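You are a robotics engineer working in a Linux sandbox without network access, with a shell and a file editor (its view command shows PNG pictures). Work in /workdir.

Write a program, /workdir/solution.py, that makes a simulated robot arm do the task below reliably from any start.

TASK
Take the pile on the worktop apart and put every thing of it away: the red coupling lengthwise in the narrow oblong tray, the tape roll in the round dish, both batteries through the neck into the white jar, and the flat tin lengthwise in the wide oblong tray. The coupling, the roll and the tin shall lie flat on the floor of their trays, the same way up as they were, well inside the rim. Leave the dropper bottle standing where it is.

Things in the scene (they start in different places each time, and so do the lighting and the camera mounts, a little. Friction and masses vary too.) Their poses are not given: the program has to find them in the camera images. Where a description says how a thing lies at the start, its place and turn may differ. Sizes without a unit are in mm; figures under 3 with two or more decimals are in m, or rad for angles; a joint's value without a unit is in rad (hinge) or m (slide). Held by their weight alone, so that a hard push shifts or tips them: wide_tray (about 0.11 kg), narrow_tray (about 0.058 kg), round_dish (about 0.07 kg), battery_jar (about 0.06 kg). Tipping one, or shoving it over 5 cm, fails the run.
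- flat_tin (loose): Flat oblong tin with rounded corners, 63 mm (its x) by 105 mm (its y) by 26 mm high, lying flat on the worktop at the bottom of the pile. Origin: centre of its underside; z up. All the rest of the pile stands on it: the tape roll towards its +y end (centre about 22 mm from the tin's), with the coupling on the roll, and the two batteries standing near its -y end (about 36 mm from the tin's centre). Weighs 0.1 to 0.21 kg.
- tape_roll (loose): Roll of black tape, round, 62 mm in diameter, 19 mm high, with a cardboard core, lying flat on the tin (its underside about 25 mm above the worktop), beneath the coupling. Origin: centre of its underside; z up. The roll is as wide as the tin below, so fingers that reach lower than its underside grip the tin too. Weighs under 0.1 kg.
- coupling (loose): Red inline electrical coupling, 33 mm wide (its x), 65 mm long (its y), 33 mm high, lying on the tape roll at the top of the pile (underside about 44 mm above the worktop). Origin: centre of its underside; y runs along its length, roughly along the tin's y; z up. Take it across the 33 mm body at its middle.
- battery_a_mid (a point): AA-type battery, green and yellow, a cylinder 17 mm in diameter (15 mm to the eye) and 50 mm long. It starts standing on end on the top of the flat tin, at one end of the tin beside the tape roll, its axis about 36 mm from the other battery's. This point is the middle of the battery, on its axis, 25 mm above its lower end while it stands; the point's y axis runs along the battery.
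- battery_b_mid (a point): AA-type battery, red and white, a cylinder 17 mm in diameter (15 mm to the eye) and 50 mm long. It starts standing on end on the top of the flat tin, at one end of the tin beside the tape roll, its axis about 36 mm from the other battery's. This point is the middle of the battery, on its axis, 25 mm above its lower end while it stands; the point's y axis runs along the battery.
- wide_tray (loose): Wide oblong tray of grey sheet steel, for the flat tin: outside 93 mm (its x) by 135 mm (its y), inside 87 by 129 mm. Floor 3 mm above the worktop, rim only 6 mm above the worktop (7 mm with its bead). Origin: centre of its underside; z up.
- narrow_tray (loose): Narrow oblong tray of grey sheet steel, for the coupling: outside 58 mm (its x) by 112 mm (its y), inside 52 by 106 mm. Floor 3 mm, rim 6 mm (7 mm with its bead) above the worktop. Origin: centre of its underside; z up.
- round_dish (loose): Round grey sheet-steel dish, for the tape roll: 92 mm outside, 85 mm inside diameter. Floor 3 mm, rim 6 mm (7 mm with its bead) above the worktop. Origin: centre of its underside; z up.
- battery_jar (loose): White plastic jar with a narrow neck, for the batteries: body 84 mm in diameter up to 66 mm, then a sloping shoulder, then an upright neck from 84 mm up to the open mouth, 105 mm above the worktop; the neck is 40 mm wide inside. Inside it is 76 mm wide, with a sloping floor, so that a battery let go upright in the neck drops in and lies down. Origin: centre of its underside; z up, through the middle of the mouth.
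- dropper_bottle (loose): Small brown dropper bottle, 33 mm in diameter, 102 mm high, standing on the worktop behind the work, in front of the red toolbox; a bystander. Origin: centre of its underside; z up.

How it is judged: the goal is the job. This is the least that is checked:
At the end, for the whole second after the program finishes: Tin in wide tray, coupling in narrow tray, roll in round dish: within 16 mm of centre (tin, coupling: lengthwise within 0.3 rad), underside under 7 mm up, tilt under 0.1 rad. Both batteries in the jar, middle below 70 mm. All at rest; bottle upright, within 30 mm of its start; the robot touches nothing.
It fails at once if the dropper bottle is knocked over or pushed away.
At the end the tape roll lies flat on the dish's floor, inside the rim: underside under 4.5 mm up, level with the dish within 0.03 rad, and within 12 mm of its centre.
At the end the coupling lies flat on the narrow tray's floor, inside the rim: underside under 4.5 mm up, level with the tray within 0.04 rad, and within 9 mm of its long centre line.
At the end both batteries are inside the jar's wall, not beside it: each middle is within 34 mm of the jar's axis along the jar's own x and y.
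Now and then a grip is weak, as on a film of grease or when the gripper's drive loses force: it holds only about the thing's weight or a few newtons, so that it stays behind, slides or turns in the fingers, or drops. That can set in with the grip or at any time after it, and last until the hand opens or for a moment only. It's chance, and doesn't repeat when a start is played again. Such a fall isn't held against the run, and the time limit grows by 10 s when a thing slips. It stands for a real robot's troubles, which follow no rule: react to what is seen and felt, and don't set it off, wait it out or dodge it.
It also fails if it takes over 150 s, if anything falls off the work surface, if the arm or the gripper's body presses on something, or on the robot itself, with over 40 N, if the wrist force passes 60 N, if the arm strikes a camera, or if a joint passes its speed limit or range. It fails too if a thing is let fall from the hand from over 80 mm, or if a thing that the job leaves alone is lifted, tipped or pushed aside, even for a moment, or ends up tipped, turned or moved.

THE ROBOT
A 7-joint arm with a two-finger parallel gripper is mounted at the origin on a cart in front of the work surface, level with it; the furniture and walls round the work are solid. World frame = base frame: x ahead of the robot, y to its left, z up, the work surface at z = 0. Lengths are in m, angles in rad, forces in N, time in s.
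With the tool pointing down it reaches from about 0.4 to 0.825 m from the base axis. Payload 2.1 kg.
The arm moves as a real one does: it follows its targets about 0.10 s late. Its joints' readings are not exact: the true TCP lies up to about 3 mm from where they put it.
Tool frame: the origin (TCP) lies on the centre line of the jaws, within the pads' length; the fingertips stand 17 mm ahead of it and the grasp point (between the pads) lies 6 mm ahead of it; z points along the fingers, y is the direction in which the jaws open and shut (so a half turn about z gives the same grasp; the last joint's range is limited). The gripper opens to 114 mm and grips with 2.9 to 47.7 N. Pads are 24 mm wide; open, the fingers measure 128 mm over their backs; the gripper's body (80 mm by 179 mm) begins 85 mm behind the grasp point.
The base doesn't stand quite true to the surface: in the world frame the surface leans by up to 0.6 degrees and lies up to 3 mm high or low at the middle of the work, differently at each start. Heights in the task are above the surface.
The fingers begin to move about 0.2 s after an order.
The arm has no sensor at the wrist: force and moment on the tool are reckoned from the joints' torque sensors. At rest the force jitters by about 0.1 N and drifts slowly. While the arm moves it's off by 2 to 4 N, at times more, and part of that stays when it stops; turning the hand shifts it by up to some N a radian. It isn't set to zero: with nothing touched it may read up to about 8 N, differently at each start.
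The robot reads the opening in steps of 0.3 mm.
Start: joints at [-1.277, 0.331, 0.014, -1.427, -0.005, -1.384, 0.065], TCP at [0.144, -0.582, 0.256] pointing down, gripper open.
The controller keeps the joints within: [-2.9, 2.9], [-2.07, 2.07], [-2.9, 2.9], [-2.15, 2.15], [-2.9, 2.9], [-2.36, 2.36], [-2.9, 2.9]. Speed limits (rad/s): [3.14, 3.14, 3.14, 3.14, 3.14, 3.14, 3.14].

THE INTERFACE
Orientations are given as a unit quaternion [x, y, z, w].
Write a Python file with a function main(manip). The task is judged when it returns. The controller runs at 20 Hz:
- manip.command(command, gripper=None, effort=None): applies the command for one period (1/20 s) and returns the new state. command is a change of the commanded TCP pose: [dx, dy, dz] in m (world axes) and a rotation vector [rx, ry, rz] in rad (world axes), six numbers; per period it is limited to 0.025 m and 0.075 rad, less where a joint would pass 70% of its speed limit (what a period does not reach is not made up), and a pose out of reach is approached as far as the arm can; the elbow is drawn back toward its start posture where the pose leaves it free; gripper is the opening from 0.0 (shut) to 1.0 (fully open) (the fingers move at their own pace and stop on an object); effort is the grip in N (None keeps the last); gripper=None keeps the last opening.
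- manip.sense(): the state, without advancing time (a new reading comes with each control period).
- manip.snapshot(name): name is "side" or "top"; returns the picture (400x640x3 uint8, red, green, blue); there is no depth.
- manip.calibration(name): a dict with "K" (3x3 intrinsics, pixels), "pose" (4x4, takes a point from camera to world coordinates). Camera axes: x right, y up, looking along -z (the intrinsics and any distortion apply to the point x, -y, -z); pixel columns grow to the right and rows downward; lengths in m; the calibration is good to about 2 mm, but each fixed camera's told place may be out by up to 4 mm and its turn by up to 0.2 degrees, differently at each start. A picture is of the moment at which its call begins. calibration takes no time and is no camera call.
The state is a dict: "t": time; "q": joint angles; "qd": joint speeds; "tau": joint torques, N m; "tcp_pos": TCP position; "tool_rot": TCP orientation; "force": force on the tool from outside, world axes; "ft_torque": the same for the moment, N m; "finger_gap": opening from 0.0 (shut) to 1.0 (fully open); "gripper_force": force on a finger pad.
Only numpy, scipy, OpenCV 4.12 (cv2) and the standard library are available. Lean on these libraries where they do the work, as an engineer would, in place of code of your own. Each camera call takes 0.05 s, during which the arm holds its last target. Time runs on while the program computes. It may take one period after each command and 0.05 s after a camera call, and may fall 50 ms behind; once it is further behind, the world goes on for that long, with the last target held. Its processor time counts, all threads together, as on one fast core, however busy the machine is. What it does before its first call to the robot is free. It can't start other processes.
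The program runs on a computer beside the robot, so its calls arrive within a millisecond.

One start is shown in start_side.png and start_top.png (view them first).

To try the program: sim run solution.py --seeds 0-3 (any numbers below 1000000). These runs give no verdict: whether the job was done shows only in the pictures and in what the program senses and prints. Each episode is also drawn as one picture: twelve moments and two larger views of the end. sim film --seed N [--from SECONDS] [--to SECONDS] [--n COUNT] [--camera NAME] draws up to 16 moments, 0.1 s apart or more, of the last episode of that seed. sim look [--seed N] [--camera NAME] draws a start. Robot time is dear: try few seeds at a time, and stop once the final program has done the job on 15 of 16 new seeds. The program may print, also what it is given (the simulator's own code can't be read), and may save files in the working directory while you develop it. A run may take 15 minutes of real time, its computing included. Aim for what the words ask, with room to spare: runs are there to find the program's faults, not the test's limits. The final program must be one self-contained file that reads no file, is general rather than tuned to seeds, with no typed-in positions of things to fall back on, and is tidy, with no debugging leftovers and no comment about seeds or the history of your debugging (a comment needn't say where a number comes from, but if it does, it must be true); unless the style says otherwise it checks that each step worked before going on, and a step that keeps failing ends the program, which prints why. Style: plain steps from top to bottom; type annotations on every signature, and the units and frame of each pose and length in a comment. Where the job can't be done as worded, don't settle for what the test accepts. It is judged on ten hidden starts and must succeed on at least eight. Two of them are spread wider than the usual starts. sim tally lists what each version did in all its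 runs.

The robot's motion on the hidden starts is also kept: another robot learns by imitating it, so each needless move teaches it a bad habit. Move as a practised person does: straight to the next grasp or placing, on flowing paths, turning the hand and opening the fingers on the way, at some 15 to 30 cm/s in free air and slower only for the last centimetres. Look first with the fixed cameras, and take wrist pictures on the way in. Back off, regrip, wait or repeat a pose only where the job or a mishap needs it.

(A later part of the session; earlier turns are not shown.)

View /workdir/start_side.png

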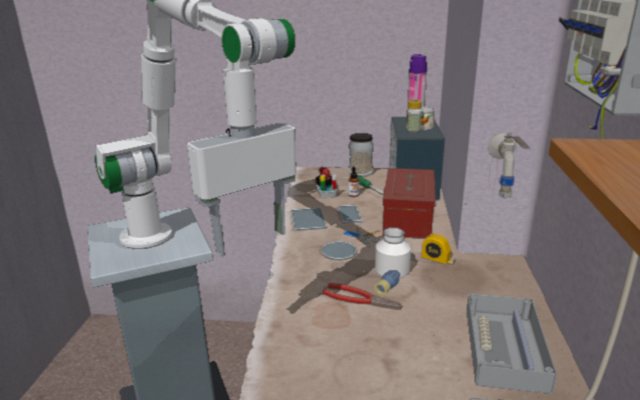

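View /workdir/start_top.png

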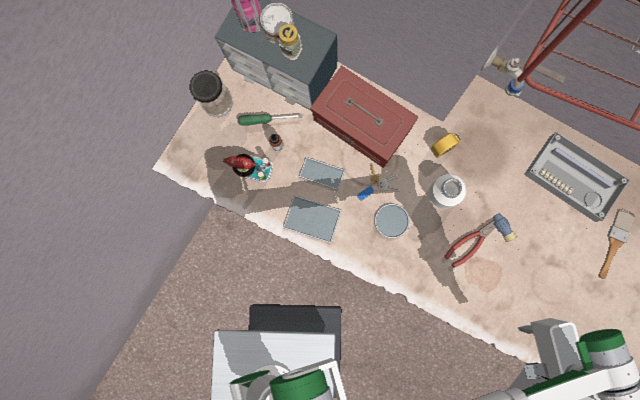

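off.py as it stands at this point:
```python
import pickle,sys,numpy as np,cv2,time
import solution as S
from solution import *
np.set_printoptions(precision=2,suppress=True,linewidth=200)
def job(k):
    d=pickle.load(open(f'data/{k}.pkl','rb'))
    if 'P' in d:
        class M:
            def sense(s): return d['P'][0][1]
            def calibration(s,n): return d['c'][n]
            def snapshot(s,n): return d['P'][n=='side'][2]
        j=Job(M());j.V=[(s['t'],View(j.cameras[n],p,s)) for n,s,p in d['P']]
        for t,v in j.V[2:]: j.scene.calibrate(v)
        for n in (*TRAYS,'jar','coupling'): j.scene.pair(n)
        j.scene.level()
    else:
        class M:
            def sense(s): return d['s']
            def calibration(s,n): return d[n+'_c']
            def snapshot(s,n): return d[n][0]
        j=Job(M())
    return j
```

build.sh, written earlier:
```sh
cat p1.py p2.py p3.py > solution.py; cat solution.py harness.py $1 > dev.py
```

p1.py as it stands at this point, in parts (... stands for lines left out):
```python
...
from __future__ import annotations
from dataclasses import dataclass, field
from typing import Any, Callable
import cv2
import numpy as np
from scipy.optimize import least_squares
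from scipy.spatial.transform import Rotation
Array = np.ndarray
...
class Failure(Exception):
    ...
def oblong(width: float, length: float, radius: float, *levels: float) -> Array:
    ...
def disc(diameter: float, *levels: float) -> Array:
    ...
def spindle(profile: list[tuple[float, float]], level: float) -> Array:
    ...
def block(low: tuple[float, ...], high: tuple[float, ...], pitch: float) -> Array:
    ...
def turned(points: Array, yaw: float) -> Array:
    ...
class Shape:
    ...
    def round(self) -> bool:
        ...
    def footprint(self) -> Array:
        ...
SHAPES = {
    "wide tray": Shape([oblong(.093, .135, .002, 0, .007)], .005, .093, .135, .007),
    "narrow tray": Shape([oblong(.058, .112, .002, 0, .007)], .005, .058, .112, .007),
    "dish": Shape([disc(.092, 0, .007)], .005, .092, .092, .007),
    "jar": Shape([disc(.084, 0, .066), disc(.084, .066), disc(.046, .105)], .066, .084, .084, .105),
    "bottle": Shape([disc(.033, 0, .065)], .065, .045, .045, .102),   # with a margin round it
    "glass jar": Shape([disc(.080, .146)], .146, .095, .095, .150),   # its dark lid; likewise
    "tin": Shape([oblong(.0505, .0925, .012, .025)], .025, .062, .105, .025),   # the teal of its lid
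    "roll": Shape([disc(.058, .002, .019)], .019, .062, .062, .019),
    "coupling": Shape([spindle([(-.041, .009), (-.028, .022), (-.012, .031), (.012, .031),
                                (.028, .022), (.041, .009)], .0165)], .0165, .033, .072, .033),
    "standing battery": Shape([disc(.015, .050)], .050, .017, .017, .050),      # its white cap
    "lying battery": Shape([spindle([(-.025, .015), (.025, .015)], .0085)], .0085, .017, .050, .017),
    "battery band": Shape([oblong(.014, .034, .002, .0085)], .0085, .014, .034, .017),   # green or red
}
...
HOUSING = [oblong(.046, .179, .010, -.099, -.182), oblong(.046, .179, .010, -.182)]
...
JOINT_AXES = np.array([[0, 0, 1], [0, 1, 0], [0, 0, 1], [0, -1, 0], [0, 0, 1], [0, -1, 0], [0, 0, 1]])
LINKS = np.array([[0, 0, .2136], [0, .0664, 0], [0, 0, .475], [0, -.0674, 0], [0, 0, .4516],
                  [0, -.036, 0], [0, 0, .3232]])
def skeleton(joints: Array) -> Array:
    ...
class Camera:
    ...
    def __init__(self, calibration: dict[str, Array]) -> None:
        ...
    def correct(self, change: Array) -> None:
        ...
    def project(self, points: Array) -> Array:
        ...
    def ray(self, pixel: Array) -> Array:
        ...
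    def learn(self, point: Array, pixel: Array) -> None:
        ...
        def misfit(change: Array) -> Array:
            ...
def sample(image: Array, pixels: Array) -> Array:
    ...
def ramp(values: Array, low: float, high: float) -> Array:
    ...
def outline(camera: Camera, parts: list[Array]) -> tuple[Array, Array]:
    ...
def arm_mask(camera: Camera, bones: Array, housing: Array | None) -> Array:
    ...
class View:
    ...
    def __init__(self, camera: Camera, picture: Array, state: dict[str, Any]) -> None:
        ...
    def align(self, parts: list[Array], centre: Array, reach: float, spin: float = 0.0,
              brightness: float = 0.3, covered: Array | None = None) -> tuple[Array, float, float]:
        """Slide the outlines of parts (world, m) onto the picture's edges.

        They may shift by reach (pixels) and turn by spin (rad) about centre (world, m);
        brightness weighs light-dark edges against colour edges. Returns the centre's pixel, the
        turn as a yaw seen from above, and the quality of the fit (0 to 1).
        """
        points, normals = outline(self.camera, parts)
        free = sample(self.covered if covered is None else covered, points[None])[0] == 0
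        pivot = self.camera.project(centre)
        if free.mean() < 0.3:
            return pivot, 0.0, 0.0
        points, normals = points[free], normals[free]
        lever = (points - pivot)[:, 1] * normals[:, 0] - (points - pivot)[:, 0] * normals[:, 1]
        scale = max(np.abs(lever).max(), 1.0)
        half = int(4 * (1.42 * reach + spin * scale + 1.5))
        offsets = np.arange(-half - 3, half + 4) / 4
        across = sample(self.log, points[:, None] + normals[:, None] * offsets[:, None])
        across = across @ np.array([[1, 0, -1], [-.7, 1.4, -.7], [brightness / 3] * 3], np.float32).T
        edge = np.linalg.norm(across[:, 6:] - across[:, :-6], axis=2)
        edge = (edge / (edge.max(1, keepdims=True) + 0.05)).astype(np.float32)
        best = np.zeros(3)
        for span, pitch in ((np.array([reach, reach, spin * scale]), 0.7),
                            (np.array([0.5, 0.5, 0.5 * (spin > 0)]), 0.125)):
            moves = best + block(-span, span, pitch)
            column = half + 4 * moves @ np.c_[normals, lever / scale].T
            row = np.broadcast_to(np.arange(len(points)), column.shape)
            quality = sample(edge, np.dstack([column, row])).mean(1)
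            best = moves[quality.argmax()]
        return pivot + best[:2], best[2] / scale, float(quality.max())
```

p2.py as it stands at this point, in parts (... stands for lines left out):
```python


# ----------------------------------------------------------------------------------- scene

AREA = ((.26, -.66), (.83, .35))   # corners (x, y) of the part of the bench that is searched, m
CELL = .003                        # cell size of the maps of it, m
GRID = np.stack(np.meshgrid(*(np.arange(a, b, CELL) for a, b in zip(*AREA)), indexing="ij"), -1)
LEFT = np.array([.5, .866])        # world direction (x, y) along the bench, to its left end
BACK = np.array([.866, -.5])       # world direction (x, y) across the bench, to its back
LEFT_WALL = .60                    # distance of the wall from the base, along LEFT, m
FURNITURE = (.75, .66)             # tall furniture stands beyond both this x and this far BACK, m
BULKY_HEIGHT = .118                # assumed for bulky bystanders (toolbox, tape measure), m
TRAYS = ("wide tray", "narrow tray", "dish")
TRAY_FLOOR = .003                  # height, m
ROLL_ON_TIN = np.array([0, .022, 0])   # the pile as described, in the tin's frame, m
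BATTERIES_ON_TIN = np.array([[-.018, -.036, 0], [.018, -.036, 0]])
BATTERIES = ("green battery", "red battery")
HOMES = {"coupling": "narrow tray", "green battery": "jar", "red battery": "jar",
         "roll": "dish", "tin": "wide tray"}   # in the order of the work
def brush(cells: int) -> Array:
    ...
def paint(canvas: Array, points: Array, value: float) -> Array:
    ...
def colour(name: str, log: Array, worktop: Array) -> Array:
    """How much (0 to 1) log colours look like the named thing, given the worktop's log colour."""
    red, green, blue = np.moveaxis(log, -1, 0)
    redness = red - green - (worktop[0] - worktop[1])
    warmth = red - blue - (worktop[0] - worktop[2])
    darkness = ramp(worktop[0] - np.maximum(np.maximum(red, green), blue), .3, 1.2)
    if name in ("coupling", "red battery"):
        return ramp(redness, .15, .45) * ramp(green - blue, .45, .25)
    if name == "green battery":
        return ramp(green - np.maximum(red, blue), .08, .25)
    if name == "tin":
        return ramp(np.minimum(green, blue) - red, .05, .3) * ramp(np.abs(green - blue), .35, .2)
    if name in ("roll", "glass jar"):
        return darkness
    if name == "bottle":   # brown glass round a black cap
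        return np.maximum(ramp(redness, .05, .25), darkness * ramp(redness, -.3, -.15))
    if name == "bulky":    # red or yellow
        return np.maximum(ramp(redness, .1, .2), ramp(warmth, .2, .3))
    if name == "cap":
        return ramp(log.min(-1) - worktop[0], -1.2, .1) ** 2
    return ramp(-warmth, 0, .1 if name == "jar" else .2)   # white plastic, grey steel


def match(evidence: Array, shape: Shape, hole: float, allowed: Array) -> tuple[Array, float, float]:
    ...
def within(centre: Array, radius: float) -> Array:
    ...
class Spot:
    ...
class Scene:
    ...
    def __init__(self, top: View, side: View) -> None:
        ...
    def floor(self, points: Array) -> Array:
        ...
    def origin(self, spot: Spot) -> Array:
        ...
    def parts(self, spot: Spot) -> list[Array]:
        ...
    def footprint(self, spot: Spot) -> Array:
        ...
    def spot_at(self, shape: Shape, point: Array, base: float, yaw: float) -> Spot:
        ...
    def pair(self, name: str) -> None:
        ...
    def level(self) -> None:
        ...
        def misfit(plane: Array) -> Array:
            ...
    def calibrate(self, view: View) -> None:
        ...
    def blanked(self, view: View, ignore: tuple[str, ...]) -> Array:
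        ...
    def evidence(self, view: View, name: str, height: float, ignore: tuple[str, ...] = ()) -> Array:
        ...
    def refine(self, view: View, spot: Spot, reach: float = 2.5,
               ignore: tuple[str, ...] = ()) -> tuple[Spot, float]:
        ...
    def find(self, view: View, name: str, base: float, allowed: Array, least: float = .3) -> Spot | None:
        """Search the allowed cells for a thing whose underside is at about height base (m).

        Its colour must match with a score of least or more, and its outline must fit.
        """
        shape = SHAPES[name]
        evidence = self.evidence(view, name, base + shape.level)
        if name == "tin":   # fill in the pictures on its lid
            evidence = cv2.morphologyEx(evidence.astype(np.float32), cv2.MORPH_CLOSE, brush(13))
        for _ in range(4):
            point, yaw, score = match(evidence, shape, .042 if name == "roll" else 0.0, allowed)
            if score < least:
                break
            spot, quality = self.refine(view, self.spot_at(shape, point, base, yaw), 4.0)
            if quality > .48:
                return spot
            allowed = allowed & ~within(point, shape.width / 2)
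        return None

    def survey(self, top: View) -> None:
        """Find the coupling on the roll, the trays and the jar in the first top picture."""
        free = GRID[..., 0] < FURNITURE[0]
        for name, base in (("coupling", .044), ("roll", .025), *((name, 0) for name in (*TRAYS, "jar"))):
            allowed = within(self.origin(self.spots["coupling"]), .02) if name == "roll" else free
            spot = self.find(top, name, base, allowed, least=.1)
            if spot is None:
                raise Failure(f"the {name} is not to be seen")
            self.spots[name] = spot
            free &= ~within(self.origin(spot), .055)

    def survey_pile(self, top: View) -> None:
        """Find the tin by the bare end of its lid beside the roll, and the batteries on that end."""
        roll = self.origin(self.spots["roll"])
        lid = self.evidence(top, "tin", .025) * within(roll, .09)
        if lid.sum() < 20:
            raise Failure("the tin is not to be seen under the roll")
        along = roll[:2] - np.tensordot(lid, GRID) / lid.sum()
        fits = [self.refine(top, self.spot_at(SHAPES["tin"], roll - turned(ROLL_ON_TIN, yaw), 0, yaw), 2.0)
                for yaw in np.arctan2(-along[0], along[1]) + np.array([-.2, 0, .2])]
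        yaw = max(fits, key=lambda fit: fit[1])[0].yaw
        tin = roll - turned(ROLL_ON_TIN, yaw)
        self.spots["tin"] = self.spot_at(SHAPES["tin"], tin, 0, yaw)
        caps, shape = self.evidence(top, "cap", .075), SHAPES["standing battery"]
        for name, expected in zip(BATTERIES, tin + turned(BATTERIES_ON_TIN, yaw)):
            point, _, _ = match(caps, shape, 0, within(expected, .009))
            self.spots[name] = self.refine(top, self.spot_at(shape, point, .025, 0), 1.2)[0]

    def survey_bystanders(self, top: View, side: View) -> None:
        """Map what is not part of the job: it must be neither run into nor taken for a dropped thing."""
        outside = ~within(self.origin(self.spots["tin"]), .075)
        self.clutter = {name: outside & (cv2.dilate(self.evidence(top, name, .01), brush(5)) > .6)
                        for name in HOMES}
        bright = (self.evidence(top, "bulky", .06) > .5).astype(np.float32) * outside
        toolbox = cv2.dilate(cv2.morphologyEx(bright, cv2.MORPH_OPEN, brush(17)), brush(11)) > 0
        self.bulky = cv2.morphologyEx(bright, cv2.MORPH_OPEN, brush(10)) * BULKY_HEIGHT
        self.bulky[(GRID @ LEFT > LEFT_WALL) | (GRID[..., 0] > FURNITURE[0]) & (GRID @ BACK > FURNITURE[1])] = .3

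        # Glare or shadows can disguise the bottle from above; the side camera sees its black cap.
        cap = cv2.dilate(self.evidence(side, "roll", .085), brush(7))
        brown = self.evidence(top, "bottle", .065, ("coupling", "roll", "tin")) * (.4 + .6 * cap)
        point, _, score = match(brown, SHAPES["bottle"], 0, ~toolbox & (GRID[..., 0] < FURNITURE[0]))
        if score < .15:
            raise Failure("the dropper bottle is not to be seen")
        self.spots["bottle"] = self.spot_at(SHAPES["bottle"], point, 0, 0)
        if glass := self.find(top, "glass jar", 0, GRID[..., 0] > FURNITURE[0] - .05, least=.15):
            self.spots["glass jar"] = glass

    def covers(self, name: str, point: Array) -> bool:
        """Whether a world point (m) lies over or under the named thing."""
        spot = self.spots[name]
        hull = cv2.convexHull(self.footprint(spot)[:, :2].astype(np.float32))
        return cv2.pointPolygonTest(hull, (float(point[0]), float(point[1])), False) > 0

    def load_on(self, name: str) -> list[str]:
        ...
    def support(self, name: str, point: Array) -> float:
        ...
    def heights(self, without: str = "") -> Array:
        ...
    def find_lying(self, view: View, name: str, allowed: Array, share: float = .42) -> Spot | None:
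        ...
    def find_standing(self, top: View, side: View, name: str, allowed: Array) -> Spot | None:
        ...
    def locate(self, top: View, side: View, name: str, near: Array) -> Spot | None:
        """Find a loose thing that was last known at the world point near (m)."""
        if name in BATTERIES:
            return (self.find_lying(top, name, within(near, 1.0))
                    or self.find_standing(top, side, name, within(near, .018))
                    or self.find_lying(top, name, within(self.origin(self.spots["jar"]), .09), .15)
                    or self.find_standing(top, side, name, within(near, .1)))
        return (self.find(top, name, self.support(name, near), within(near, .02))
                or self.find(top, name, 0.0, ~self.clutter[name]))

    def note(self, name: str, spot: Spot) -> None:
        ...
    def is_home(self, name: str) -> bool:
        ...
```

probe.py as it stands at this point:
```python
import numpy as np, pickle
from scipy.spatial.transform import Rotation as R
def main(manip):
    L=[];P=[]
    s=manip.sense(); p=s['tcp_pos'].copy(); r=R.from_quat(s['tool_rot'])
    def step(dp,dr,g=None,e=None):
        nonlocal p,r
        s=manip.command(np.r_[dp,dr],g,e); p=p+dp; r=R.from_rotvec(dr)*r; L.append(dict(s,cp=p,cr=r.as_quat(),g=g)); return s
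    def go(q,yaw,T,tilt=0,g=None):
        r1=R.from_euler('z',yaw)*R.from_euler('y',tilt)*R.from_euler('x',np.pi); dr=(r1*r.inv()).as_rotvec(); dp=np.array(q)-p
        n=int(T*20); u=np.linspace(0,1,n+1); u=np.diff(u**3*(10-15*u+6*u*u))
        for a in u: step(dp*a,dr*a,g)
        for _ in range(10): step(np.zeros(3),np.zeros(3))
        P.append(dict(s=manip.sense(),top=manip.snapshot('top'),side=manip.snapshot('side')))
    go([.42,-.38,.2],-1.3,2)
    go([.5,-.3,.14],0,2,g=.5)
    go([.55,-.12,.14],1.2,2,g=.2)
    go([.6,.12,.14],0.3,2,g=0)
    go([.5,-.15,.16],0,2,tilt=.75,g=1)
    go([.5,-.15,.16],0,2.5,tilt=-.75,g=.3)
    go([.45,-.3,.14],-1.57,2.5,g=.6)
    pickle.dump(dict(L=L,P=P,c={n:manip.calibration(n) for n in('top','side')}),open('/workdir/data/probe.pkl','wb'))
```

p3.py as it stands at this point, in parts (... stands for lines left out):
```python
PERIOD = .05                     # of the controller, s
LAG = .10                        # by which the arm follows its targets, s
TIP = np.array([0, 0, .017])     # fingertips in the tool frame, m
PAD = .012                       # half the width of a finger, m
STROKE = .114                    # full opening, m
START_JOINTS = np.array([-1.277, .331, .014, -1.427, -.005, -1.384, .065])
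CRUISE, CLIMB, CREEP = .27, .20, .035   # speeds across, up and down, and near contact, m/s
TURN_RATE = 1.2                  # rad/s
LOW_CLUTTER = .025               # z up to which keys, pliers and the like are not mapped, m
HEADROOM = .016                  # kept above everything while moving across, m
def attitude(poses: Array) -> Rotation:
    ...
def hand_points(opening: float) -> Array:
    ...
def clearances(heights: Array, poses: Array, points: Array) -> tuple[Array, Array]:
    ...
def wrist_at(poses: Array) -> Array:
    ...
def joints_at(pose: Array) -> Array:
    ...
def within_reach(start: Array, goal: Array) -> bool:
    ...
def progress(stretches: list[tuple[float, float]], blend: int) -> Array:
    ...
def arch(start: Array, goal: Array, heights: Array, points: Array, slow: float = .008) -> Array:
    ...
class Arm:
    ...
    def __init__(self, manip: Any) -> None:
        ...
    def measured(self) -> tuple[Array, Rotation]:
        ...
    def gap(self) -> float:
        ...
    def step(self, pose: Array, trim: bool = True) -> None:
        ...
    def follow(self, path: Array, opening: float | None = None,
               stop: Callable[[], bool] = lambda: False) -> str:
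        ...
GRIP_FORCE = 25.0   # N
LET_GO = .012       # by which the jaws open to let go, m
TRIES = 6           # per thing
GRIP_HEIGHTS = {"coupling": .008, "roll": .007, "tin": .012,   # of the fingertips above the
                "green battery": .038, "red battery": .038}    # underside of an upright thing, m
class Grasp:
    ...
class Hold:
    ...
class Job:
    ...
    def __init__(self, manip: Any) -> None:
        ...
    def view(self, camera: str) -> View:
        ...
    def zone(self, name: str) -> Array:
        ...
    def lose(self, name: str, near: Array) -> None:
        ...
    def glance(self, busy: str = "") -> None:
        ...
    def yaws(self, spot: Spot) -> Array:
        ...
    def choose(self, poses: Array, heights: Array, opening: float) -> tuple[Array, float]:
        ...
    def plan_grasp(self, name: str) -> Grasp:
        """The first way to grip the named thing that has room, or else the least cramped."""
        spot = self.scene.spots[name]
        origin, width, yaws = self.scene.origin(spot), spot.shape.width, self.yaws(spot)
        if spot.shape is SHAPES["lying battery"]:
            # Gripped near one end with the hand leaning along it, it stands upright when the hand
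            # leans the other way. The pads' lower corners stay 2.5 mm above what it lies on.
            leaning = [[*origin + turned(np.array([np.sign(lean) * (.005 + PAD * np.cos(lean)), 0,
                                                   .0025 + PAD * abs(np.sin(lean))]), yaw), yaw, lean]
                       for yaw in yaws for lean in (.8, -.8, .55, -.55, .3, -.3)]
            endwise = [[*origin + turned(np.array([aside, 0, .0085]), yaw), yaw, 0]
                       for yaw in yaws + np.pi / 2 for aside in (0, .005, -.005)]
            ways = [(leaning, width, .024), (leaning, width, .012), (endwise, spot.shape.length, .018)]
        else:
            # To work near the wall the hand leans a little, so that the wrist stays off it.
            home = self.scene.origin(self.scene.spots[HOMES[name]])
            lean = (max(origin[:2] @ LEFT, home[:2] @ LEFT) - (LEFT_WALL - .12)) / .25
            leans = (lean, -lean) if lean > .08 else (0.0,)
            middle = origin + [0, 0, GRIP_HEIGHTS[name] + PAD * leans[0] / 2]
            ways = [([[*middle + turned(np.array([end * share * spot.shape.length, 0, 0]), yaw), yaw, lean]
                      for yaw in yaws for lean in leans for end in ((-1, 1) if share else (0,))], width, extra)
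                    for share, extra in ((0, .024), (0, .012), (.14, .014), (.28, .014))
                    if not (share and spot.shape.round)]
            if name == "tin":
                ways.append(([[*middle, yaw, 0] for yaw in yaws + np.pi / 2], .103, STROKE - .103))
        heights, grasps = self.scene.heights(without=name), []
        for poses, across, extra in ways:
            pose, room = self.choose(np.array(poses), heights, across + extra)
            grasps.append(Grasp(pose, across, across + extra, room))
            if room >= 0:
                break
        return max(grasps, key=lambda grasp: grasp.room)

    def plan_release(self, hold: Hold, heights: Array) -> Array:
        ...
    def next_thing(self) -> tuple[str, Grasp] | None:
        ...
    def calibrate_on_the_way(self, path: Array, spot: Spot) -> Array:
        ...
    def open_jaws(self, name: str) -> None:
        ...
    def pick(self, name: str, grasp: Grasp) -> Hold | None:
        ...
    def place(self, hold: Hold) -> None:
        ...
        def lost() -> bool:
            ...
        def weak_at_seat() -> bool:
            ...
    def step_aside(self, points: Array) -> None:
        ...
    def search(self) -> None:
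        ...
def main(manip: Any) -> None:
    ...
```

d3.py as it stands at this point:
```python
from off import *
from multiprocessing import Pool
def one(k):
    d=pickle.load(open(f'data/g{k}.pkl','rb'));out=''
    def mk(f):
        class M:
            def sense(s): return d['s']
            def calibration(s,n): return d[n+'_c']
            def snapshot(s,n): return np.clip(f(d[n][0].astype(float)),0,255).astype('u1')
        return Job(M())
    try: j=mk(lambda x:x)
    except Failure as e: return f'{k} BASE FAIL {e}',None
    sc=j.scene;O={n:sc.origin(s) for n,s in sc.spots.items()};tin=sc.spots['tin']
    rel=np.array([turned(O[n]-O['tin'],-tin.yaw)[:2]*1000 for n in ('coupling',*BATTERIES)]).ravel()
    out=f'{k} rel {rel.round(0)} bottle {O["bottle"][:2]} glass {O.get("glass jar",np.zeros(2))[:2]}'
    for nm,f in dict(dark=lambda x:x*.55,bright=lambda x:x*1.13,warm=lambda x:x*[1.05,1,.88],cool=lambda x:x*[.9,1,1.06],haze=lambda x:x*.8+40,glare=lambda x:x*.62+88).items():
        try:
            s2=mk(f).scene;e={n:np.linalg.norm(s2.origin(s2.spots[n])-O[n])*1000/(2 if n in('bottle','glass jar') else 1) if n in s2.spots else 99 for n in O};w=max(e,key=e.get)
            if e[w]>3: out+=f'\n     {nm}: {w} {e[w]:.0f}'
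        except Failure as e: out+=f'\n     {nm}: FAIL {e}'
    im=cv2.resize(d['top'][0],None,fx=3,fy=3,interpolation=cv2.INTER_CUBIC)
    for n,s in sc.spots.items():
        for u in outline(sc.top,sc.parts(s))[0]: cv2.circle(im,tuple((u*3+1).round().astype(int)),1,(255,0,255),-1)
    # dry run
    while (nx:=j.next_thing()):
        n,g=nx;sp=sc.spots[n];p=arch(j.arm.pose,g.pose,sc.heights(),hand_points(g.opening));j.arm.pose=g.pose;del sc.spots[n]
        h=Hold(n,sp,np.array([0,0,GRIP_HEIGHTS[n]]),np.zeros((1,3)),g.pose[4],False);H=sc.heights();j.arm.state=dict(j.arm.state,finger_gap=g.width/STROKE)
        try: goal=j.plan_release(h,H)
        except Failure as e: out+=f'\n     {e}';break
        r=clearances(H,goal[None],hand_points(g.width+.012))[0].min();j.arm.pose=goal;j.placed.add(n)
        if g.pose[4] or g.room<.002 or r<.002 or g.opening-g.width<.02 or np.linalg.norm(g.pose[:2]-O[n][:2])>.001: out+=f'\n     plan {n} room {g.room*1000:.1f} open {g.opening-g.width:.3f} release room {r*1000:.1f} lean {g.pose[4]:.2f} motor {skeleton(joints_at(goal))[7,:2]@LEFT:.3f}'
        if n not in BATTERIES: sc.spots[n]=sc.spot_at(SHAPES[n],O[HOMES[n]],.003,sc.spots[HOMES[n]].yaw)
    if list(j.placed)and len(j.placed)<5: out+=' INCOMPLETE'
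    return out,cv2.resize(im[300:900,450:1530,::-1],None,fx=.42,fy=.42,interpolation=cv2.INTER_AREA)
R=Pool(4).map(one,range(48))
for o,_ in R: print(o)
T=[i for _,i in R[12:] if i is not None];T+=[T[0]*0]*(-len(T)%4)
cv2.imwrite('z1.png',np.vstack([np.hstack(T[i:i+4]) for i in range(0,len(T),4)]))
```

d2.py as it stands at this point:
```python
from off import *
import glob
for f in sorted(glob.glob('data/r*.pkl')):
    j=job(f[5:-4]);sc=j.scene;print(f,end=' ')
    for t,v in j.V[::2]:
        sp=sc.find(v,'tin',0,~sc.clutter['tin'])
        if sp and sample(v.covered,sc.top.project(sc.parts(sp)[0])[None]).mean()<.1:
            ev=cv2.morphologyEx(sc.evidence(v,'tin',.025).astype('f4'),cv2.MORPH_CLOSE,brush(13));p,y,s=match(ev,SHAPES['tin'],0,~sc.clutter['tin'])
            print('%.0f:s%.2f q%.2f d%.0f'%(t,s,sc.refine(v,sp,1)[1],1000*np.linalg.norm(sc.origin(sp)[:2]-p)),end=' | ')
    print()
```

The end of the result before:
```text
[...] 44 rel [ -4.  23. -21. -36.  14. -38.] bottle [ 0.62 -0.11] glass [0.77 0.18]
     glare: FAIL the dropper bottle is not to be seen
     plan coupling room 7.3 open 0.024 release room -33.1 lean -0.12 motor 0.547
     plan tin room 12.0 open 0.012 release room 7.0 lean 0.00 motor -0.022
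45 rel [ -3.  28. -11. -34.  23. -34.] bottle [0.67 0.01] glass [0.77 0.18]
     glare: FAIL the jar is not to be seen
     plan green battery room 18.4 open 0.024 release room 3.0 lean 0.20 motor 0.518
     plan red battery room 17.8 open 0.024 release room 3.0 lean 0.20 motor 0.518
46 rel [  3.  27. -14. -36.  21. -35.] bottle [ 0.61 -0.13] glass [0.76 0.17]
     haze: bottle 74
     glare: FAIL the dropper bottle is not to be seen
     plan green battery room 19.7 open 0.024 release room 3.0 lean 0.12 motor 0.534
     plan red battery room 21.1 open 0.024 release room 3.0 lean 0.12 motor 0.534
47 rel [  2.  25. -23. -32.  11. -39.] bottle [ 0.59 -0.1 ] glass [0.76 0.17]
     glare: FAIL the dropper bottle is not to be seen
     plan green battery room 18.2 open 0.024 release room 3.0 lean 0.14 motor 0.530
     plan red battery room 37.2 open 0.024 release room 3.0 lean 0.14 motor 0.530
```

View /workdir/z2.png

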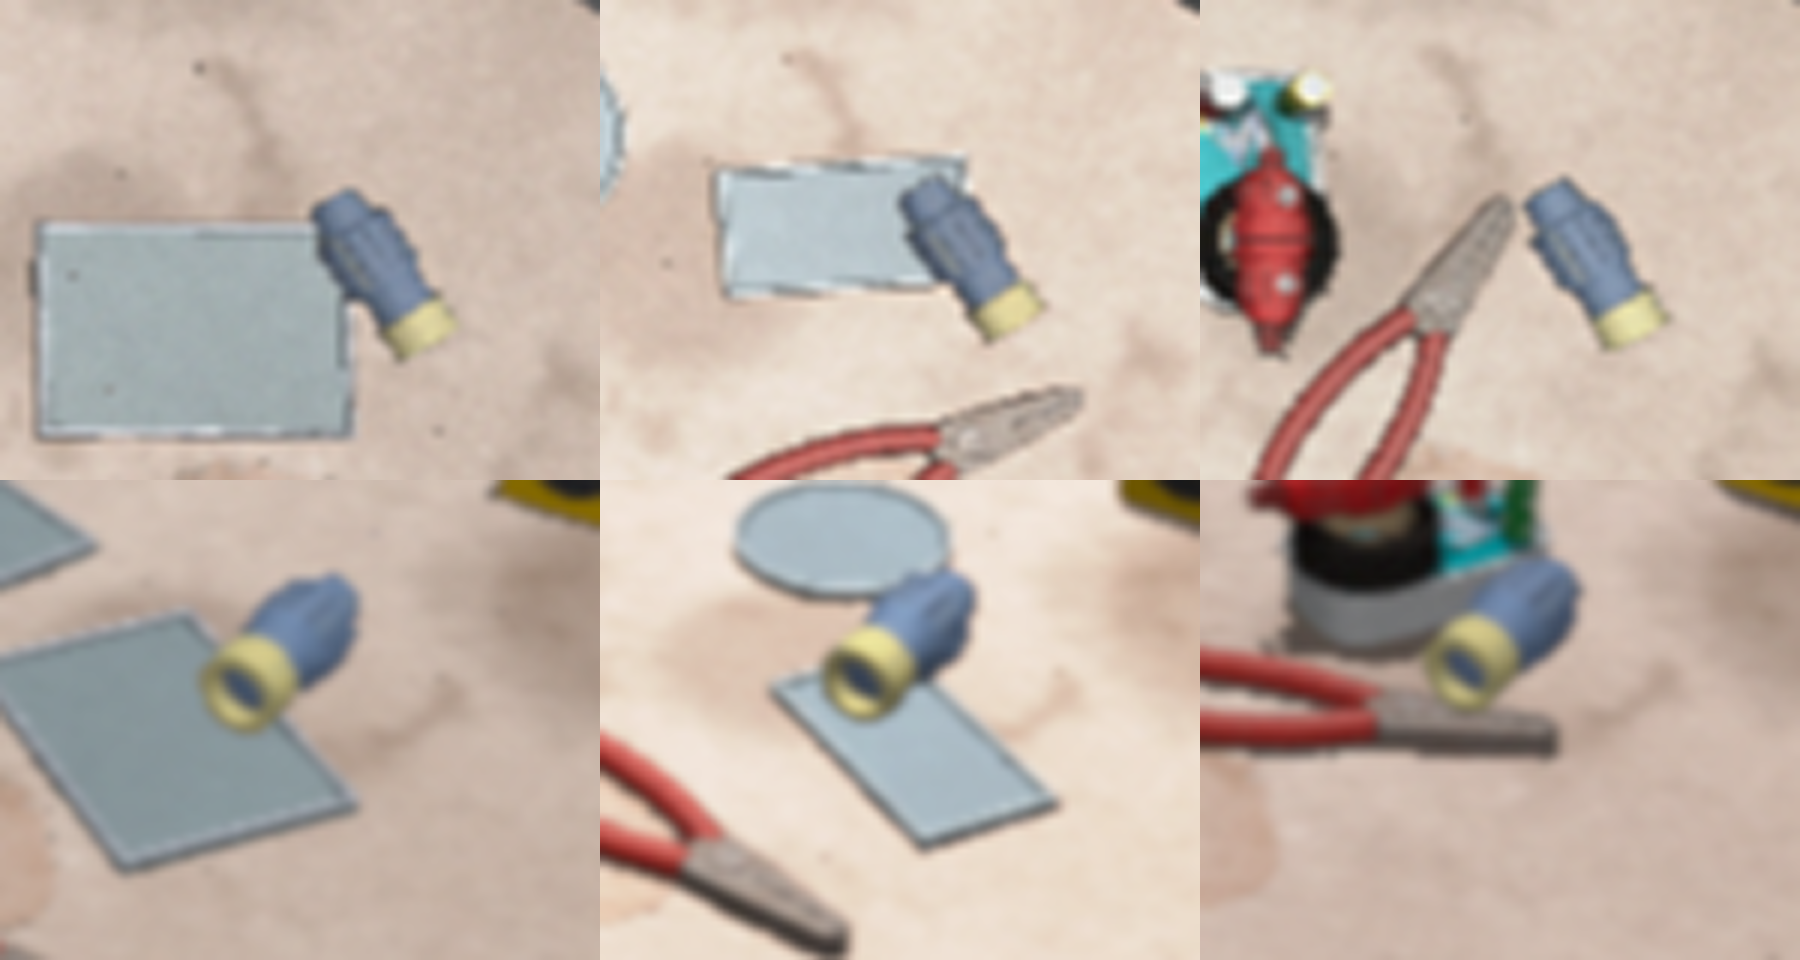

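```bash
cd /workdir; python3 - <<'E'
import re
s=open('p1.py').read()
s=re.sub(r'    "glass jar": .*\n','',s)
s=s.replace("keepdims=True) + 0.05)","keepdims=True) + 0.04)")
open('p1.py','w').write(s)
s=open('p2.py').read()
s=s.replace("(.83, .35))","(.80, .35))").replace('name in ("roll", "glass jar")','name == "roll"')
a=s.index('        if glass :=');b=s.index('\n    def covers(')
s=s[:a]+s[b:]
s=s.replace("FURNITURE = (.75, .66)             # tall furniture stands beyond both this x and this far BACK, m\n","BENCH_BACK = .75                   # x (m) at which the work area ends\n").replace("BACK = np.array([.866, -.5])       # world direction (x, y) across the bench, to its back\n","")
s=s.replace("        self.bulky[(GRID @ LEFT > LEFT_WALL) | (GRID[..., 0] > FURNITURE[0]) & (GRID @ BACK > FURNITURE[1])] = .3\n","        self.bulky = np.maximum(self.bulky, KEEP_OUT)\n").replace("FURNITURE[0]","BENCH_BACK")
s=s.replace("TRAYS = (","""# Heights (m) to keep out of: the wall, the tall furniture behind the work, and the back left corner.
KEEP_OUT = np.select([GRID @ LEFT > LEFT_WALL,
                      (GRID[..., 0] > BENCH_BACK) & (GRID[..., 1] < .08),
                      (GRID[..., 0] > BENCH_BACK - .02) & (GRID[..., 1] > .08)], [.3, .3, .155]).astype(np.float32)

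TRAYS = (""",1)
s=s.replace("- red, .05, .3)","- red, .08, .3)")
a=s.index('        lid = self.evidence(top, "tin"');b=s.index('        caps, shape = ')
s=s[:a]+'''        lid = self.evidence(top, "tin", .025)
        ends = self.spots["coupling"].yaw + np.array([0, np.pi])   # the coupling lies roughly along it
        bare = [lid[within(roll + turned(np.array([0, -.048, 0]), yaw), .024)].mean() for yaw in ends]
        if max(bare) < .1:
            raise Failure("the tin is not to be seen under the roll")
        fits = [self.refine(top, self.spot_at(SHAPES["tin"], roll - turned(ROLL_ON_TIN, yaw), 0, yaw), 2.0)
                for yaw in ends[np.argmax(bare)] + np.array([-.2, 0, .2])]
        fit = max(fits, key=lambda fit: fit[1])[0]
        yaw = fit.yaw   # the lid's long edges give the turn and the place across, the roll that along
        tin = roll + turned(turned(self.origin(fit) - roll, -yaw) * [1, 0, 0] - ROLL_ON_TIN, yaw)
        self.spots["tin"] = self.spot_at(SHAPES["tin"], tin, 0, yaw)
'''+s[b:]
s=s.replace("within(expected, .009)","within(expected, .010)")
s=s.replace("for _ in range(4):\n            point, yaw, score","for _ in range(10):\n            point, yaw, score").replace("least=.1)","least=.05)").replace("if score < .15:\n            raise","if score < .05:\n            raise")
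s=s.replace("self.support(name, near), within(near, .02))","self.support(name, near), within(near, .02), least=.2)")
open('p2.py','w').write(s)
s=open('p3.py').read()
s=s.replace("FURNITURE[0]","BENCH_BACK").replace("if lean > .08 else","if lean > .11 else")
open('p3.py','w').write(s)
s=open('d3.py').read()
s=s.replace(' glass {O.get("glass jar",np.zeros(2))[:2]}','').replace("f(d[n][0].astype(float))","f(d[n][0].astype(float)) if n=='top' else d[n][0]").replace("r<.002 or","r<.0015 or")
open('d3.py','w').write(s)
E
sh build.sh; python3 d3.py; cat > d7.py <<'E'
from off import *
import glob
for f in sorted(glob.glob('data/r*.pkl')):
    j=job(f[5:-4]);sc=j.scene;t0=sc.spots['tin']
    for t,v in j.V[::2]:
        sp=sc.find(v,'tin',0,within(sc.origin(t0),.02),.85)
        if sp: print(f,turned(sc.origin(sp)-sc.origin(t0),-t0.yaw)[:2]*1000,round((sp.yaw-t0.yaw+1.57)%np.pi-1.57,2));break
E
python3 d7.py
```

```text
0 rel [  1.  28. -17. -36.  20. -37.] bottle [0.66 0.02]
1 rel [ -3.  23. -15. -38.  21. -37.] bottle [ 0.58 -0.15]
     glare: bottle 177
2 rel [  1.  24. -19. -36.  19. -38.] bottle [ 0.63 -0.14]
     cool: green battery 3
3 rel [  2.  27. -19. -36.  18. -39.] bottle [ 0.58 -0.11]
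4 rel [ 10.  25. -19. -30.  15. -38.] bottle [ 0.67 -0.06]
5 rel [ -1.  29. -17. -36.  18. -35.] bottle [ 0.63 -0.13]
     bright: wide tray 3
6 rel [ -9.  28. -16. -35.  21. -33.] bottle [ 0.66 -0.1 ]
7 rel [  1.  29. -18. -34.  17. -34.] bottle [ 0.58 -0.18]
8 rel [  3.  29. -20. -33.  15. -35.] bottle [ 0.64 -0.06]
9 rel [  5.  24. -21. -33.  17. -42.] bottle [ 0.63 -0.13]
10 rel [ -1.  27. -20. -37.  19. -37.] bottle [ 0.67 -0.03]
11 rel [  4.  29. -21. -31.  16. -35.] bottle [ 0.65 -0.07]
12 rel [  1.  25. -16. -35.  19. -37.] bottle [ 0.58 -0.15]
     bright: green battery 3
     glare: bottle 110
13 rel [  1.  26. -15. -35.  20. -35.] bottle [ 0.61 -0.13]
14 rel [ -8.  27. -17. -32.  19. -33.] bottle [ 0.64 -0.11]
15 rel [ -6.  26. -16. -34.  18. -31.] bottle [ 0.63 -0.11]
16 rel [  1.  22. -15. -39.  20. -38.] bottle [ 0.57 -0.13]
17 rel [ -1.  28. -17. -35.  20. -34.] bottle [ 0.59 -0.09]
18 rel [  4.  27. -22. -31.  14. -35.] bottle [ 0.6  -0.15]
19 rel [ -0.  26. -18. -35.  18. -36.] bottle [ 0.6 -0.1]
20 rel [ -1.  27. -18. -36.  18. -38.] bottle [ 0.49 -0.01]
     bright: FAIL the jar is not to be seen
     glare: bottle 250
     plan green battery room 19.8 open 0.024 release room 3.0 lean 0.14 motor 0.531
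     plan red battery room 18.2 open 0.024 release room 3.0 lean 0.14 motor 0.531
21 rel [ -3.  26. -15. -35.  20. -34.] bottle [ 0.65 -0.1 ]
22 rel [  2.  27. -20. -35.  16. -35.] bottle [ 0.59 -0.09]
23 rel [ -4.  24. -13. -36.  19. -35.] bottle [ 0.58 -0.16]
24 rel [  3.  24. -19. -35.  14. -38.] bottle [ 0.63 -0.12]
     plan tin room 12.0 open 0.014 release room 8.0 lean 0.00 motor 0.266
25 rel [ -3.  30. -14. -35.  21. -32.] bottle [ 0.61 -0.09]
26 rel [ -4.  27. -11. -36.  21. -34.] bottle [ 0.56 -0.13]
27 rel [ -0.  23. -17. -38.  19. -37.] bottle [ 0.57 -0.13]
28 rel [ -1.  27. -16. -37.  20. -36.] bottle [0.48 0.03]
     glare: roll 3
29 rel [ -1.  27. -20. -35.  14. -38.] bottle [ 0.66 -0.07]
     plan tin room 12.0 open 0.012 release room 8.0 lean 0.00 motor 0.478
30 rel [  6.  23. -19. -34.  16. -40.] bottle [ 0.56 -0.12]
     plan green battery room 20.1 open 0.024 release room 3.0 lean -0.18 motor 0.522
     plan red battery room 36.9 open 0.024 release room 3.0 lean 0.18 motor 0.533
31 rel [  3.  28. -17. -33.  19. -37.] bottle [ 0.61 -0.08]
32 rel [ -4.  26. -18. -39.  18. -34.] bottle [ 0.59 -0.19]
     cool: green battery 3
33 rel [  3.  26. -20. -37.  14. -39.] bottle [ 0.67 -0.01]
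34 rel [ -4.  26. -13. -40.  18. -38.] bottle [ 0.53 -0.16]
     haze: bottle 128
     glare: bottle 128
35 rel [  5.  27. -19. -30.  17. -38.] bottle [ 0.49 -0.16]
     haze: tin 3
     glare: tin 3
36 rel [ -3.  28. -17. -30.  20. -34.] bottle [ 0.65 -0.11]
     bright: green battery 3
     cool: green battery 4
     haze: green battery 4
     glare: tin 4
37 rel [ -2.  28. -17. -34.  19. -37.] bottle [ 0.63 -0.09]
     bright: FAIL the jar is not to be seen
     warm: FAIL the jar is not to be seen
     glare: bottle 133
38 rel [ -3.  26. -14. -37.  20. -35.] bottle [ 0.61 -0.14]
39 rel [ -1.  26. -15. -37.  21. -38.] bottle [ 0.65 -0.1 ]
     warm: green battery 5
40 rel [ -1.  23. -16. -36.  20. -36.] bottle [ 0.59 -0.08]
41 rel [ -6.  27. -15. -37.  20. -34.] bottle [ 0.65 -0.1 ]
42 rel [ -9.  27. -16. -38.  20. -32.] bottle [ 0.59 -0.12]
43 rel [ -3.  25. -17. -39.  21. -35.] bottle [ 0.64 -0.12]
44 rel [ -1.  23. -18. -36.  17. -38.] bottle [ 0.62 -0.11]
     plan coupling room 7.3 open 0.024 release room -38.1 lean -0.12 motor 0.547
45 rel [ -7.  28. -14. -34.  20. -33.] bottle [0.67 0.01]
     plan green battery room 18.4 open 0.024 release room 3.0 lean 0.20 motor 0.518
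     plan red battery room 17.8 open 0.024 release room 3.0 lean 0.20 motor 0.518
46 rel [  0.  27. -16. -36.  19. -35.] bottle [ 0.61 -0.13]
     haze: bottle 74
     glare: bottle 271
     plan green battery room 19.7 open 0.024 release room 3.0 lean 0.12 motor 0.534
     plan red battery room 21.1 open 0.024 release room 3.0 lean 0.12 motor 0.534
47 rel [  6.  25. -20. -32.  14. -39.] bottle [ 0.59 -0.1 ]
     plan green battery room 18.2 open 0.024 release room 3.0 lean 0.14 motor 0.530
     plan red battery room 38.8 open 0.024 release room 3.0 lean 0.14 motor 0.530
data/r306198.pkl [ 0.22 -0.1 ] 0.01
data/r308937.pkl [ 2.61 -3.74] -0.17
data/r309160.pkl [0.72 1.42] -0.02
data/r312692.pkl [0.28 0.11] 0.01
data/r313483.pkl [-0.28  0.45] 0.03
data/r316146.pkl [0.97 2.37] -0.05
data/r318078.pkl [ 1.65 -3.41] -0.09
data/r318938.pkl [ 0.69 -2.16] -0.02
data/r331004.pkl [-2.49 -0.07] 0.15
data/r331242.pkl [-1.11 -1.11] 0.11
data/r332320.pkl [-0.    1.46] 0.01
data/r334363.pkl [ 0.04 -0.73] 0.02
data/r334848.pkl [ 0.05 -1.86] 0.01
data/r344162.pkl [-3.25  0.09] 0.16
data/r346635.pkl [ 3.24 -0.68] -0.12
data/r348142.pkl [-1.1  -3.14] 0.09
```

```bash
cd /workdir; python3 - <<'E'
s=open('p2.py').read()
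a=s.index('        fits = [self.refine(top, self.spot_at(SHAPES["tin"]');b=s.index('    def survey_bystanders')
s=s[:a]+'''        caps, shape = self.evidence(top, "cap", .075), SHAPES["standing battery"]
        pairs = [[match(caps, shape, 0, within(expected, .008))
                  for expected in roll + turned(BATTERIES_ON_TIN - ROLL_ON_TIN, yaw)]
                 for yaw in ends[np.argmax(bare)] + np.linspace(-.24, .24, 7)]
        for name, (point, _, _) in zip(BATTERIES, max(pairs, key=lambda two: two[0][2] + two[1][2])):
            self.spots[name] = self.refine(top, self.spot_at(shape, point, .025, 0), 1.2)[0]
        between = np.mean([self.origin(self.spots[name]) for name in BATTERIES], axis=0)
        yaw = np.arctan2(between[0] - roll[0], roll[1] - between[1])
        self.spots["tin"] = self.spot_at(SHAPES["tin"], roll - turned(ROLL_ON_TIN, yaw), 0, yaw)

'''+s[b:]
s=s.replace('"""Find the tin by the bare end of its lid beside the roll, and the batteries on that end."""','"""Find the batteries on the bare end of the tin\'s lid; they and the roll locate the tin."""')
s=s.replace("np.maximum(ramp(redness, .05, .25), darkness","np.maximum(ramp(redness, .05, .25) * ramp(worktop[0] - red, .1, .3),\n                          darkness").replace("(.4 + .6 * cap)","(.25 + .75 * cap)")
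open('p2.py','w').write(s)
E
sh build.sh; python3 d7.py; python3 d3.py | grep -v plan | grep -B1 '^  ' | grep -v '^--'; cat > d8.py <<'E'
from off import *
om=S.match;T=[]
def m(e,sh,h,a):
    r=om(e,sh,h,a)
    if sh is SHAPES['jar']: print(r[0],round(r[2],2),end='; ');m.e=e
    return r
S.match=m
for k,f in((20,[1.13]*3),(37,[1.05,1,.88]),(37,[1,1,1]),(20,[1,1,1])):
    d=pickle.load(open(f'data/g{k}.pkl','rb'));v=[View(Camera(d[n+'_c']),np.clip(d[n][0]*np.array(f),0,255).astype('u1'),d['s']) for n in('top','side')]
    try: Scene(*v)
    except Failure as e: print(e)
    print();T.append(np.hstack([np.dstack([m.e[::-1,::-1]*255]*3),np.clip(d['top'][0]*np.array(f),0,255)[110:290,150:500,::-1]]))
cv2.imwrite('z1.png',cv2.resize(np.vstack(T).astype('u1'),None,fx=2,fy=2))
E
python3 d8.py
```

View /workdir/z1.png

```text
data/r306198.pkl [ 0.04 -0.1 ] -0.0
data/r308937.pkl [ 2.04 -3.73] -0.02
data/r309160.pkl [0.83 1.43] 0.04
data/r312692.pkl [-0.83  0.09] 0.03
data/r313483.pkl [-0.49  0.42] -0.05
data/r316146.pkl [0.33 2.31] 0.05
data/r318078.pkl [-0.42 -3.63] 0.03
data/r318938.pkl [-0.84 -2.23] 0.02
data/r331004.pkl [-0.09 -0.29] 0.0
data/r331242.pkl [-0.31 -1.21] 0.0
data/r332320.pkl [-0.92  1.41] 0.05
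data/r334363.pkl [ 0.25 -0.73] 0.03
data/r334848.pkl [ 1.25 -2.01] -0.06
data/r344162.pkl [-0.52 -0.  ] 0.03
data/r346635.pkl [ 0.67 -0.84] 0.02
data/r348142.pkl [-0.63 -3.19] -0.0
2 rel [ -1.  24. -19. -37.  19. -37.] bottle [ 0.63 -0.14]
     cool: green battery 3
5 rel [ -3.  29. -17. -36.  17. -35.] bottle [ 0.63 -0.13]
     bright: wide tray 3
12 rel [ -6.  25. -18. -36.  18. -36.] bottle [ 0.58 -0.15]
     bright: green battery 3
20 rel [  3.  27. -18. -35.  18. -39.] bottle [ 0.49 -0.01]
     bright: FAIL the jar is not to be seen
28 rel [  3.  27. -18. -36.  18. -38.] bottle [0.48 0.03]
     glare: roll 3
32 rel [ -0.  26. -18. -38.  18. -35.] bottle [ 0.59 -0.19]
     cool: green battery 3
36 rel [  0.  28. -18. -29.  18. -35.] bottle [ 0.65 -0.11]
     bright: green battery 3
     cool: green battery 4
     haze: green battery 4
     glare: green battery 4
37 rel [ -1.  28. -18. -33.  18. -37.] bottle [ 0.63 -0.09]
     bright: FAIL the jar is not to be seen
     warm: FAIL the jar is not to be seen
39 rel [  0.  26. -18. -36.  18. -39.] bottle [ 0.65 -0.1 ]
     warm: green battery 5
46 rel [  3.  26. -18. -35.  18. -36.] bottle [ 0.61 -0.13]
     haze: bottle 263
     glare: bottle 263
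[0.6  0.23] 0.46; [ 0.75 -0.42] 0.34; [0.7  0.06] 0.34; [ 0.5  -0.43] 0.33; [0.44 0.02] 0.31; [ 0.43 -0.56] 0.31; [0.49 0.19] 0.3; [ 0.57 -0.1 ] 0.29; [ 0.45 -0.6 ] 0.29; [ 0.32 -0.23] 0.28; the jar is not to be seen

[ 0.46 -0.04] 0.55; [0.49 0.08] 0.39; [0.7  0.06] 0.32; [ 0.43 -0.56] 0.28; [ 0.45 -0.6 ] 0.28; [0.49 0.19] 0.26; [ 0.42 -0.04] 0.26; [0.44 0.  ] 0.26; [ 0.75 -0.42] 0.25; [ 0.26 -0.33] 0.25; the jar is not to be seen

[ 0.4 -0.4] 0.84; 
[0.61 0.24] 0.5;
```

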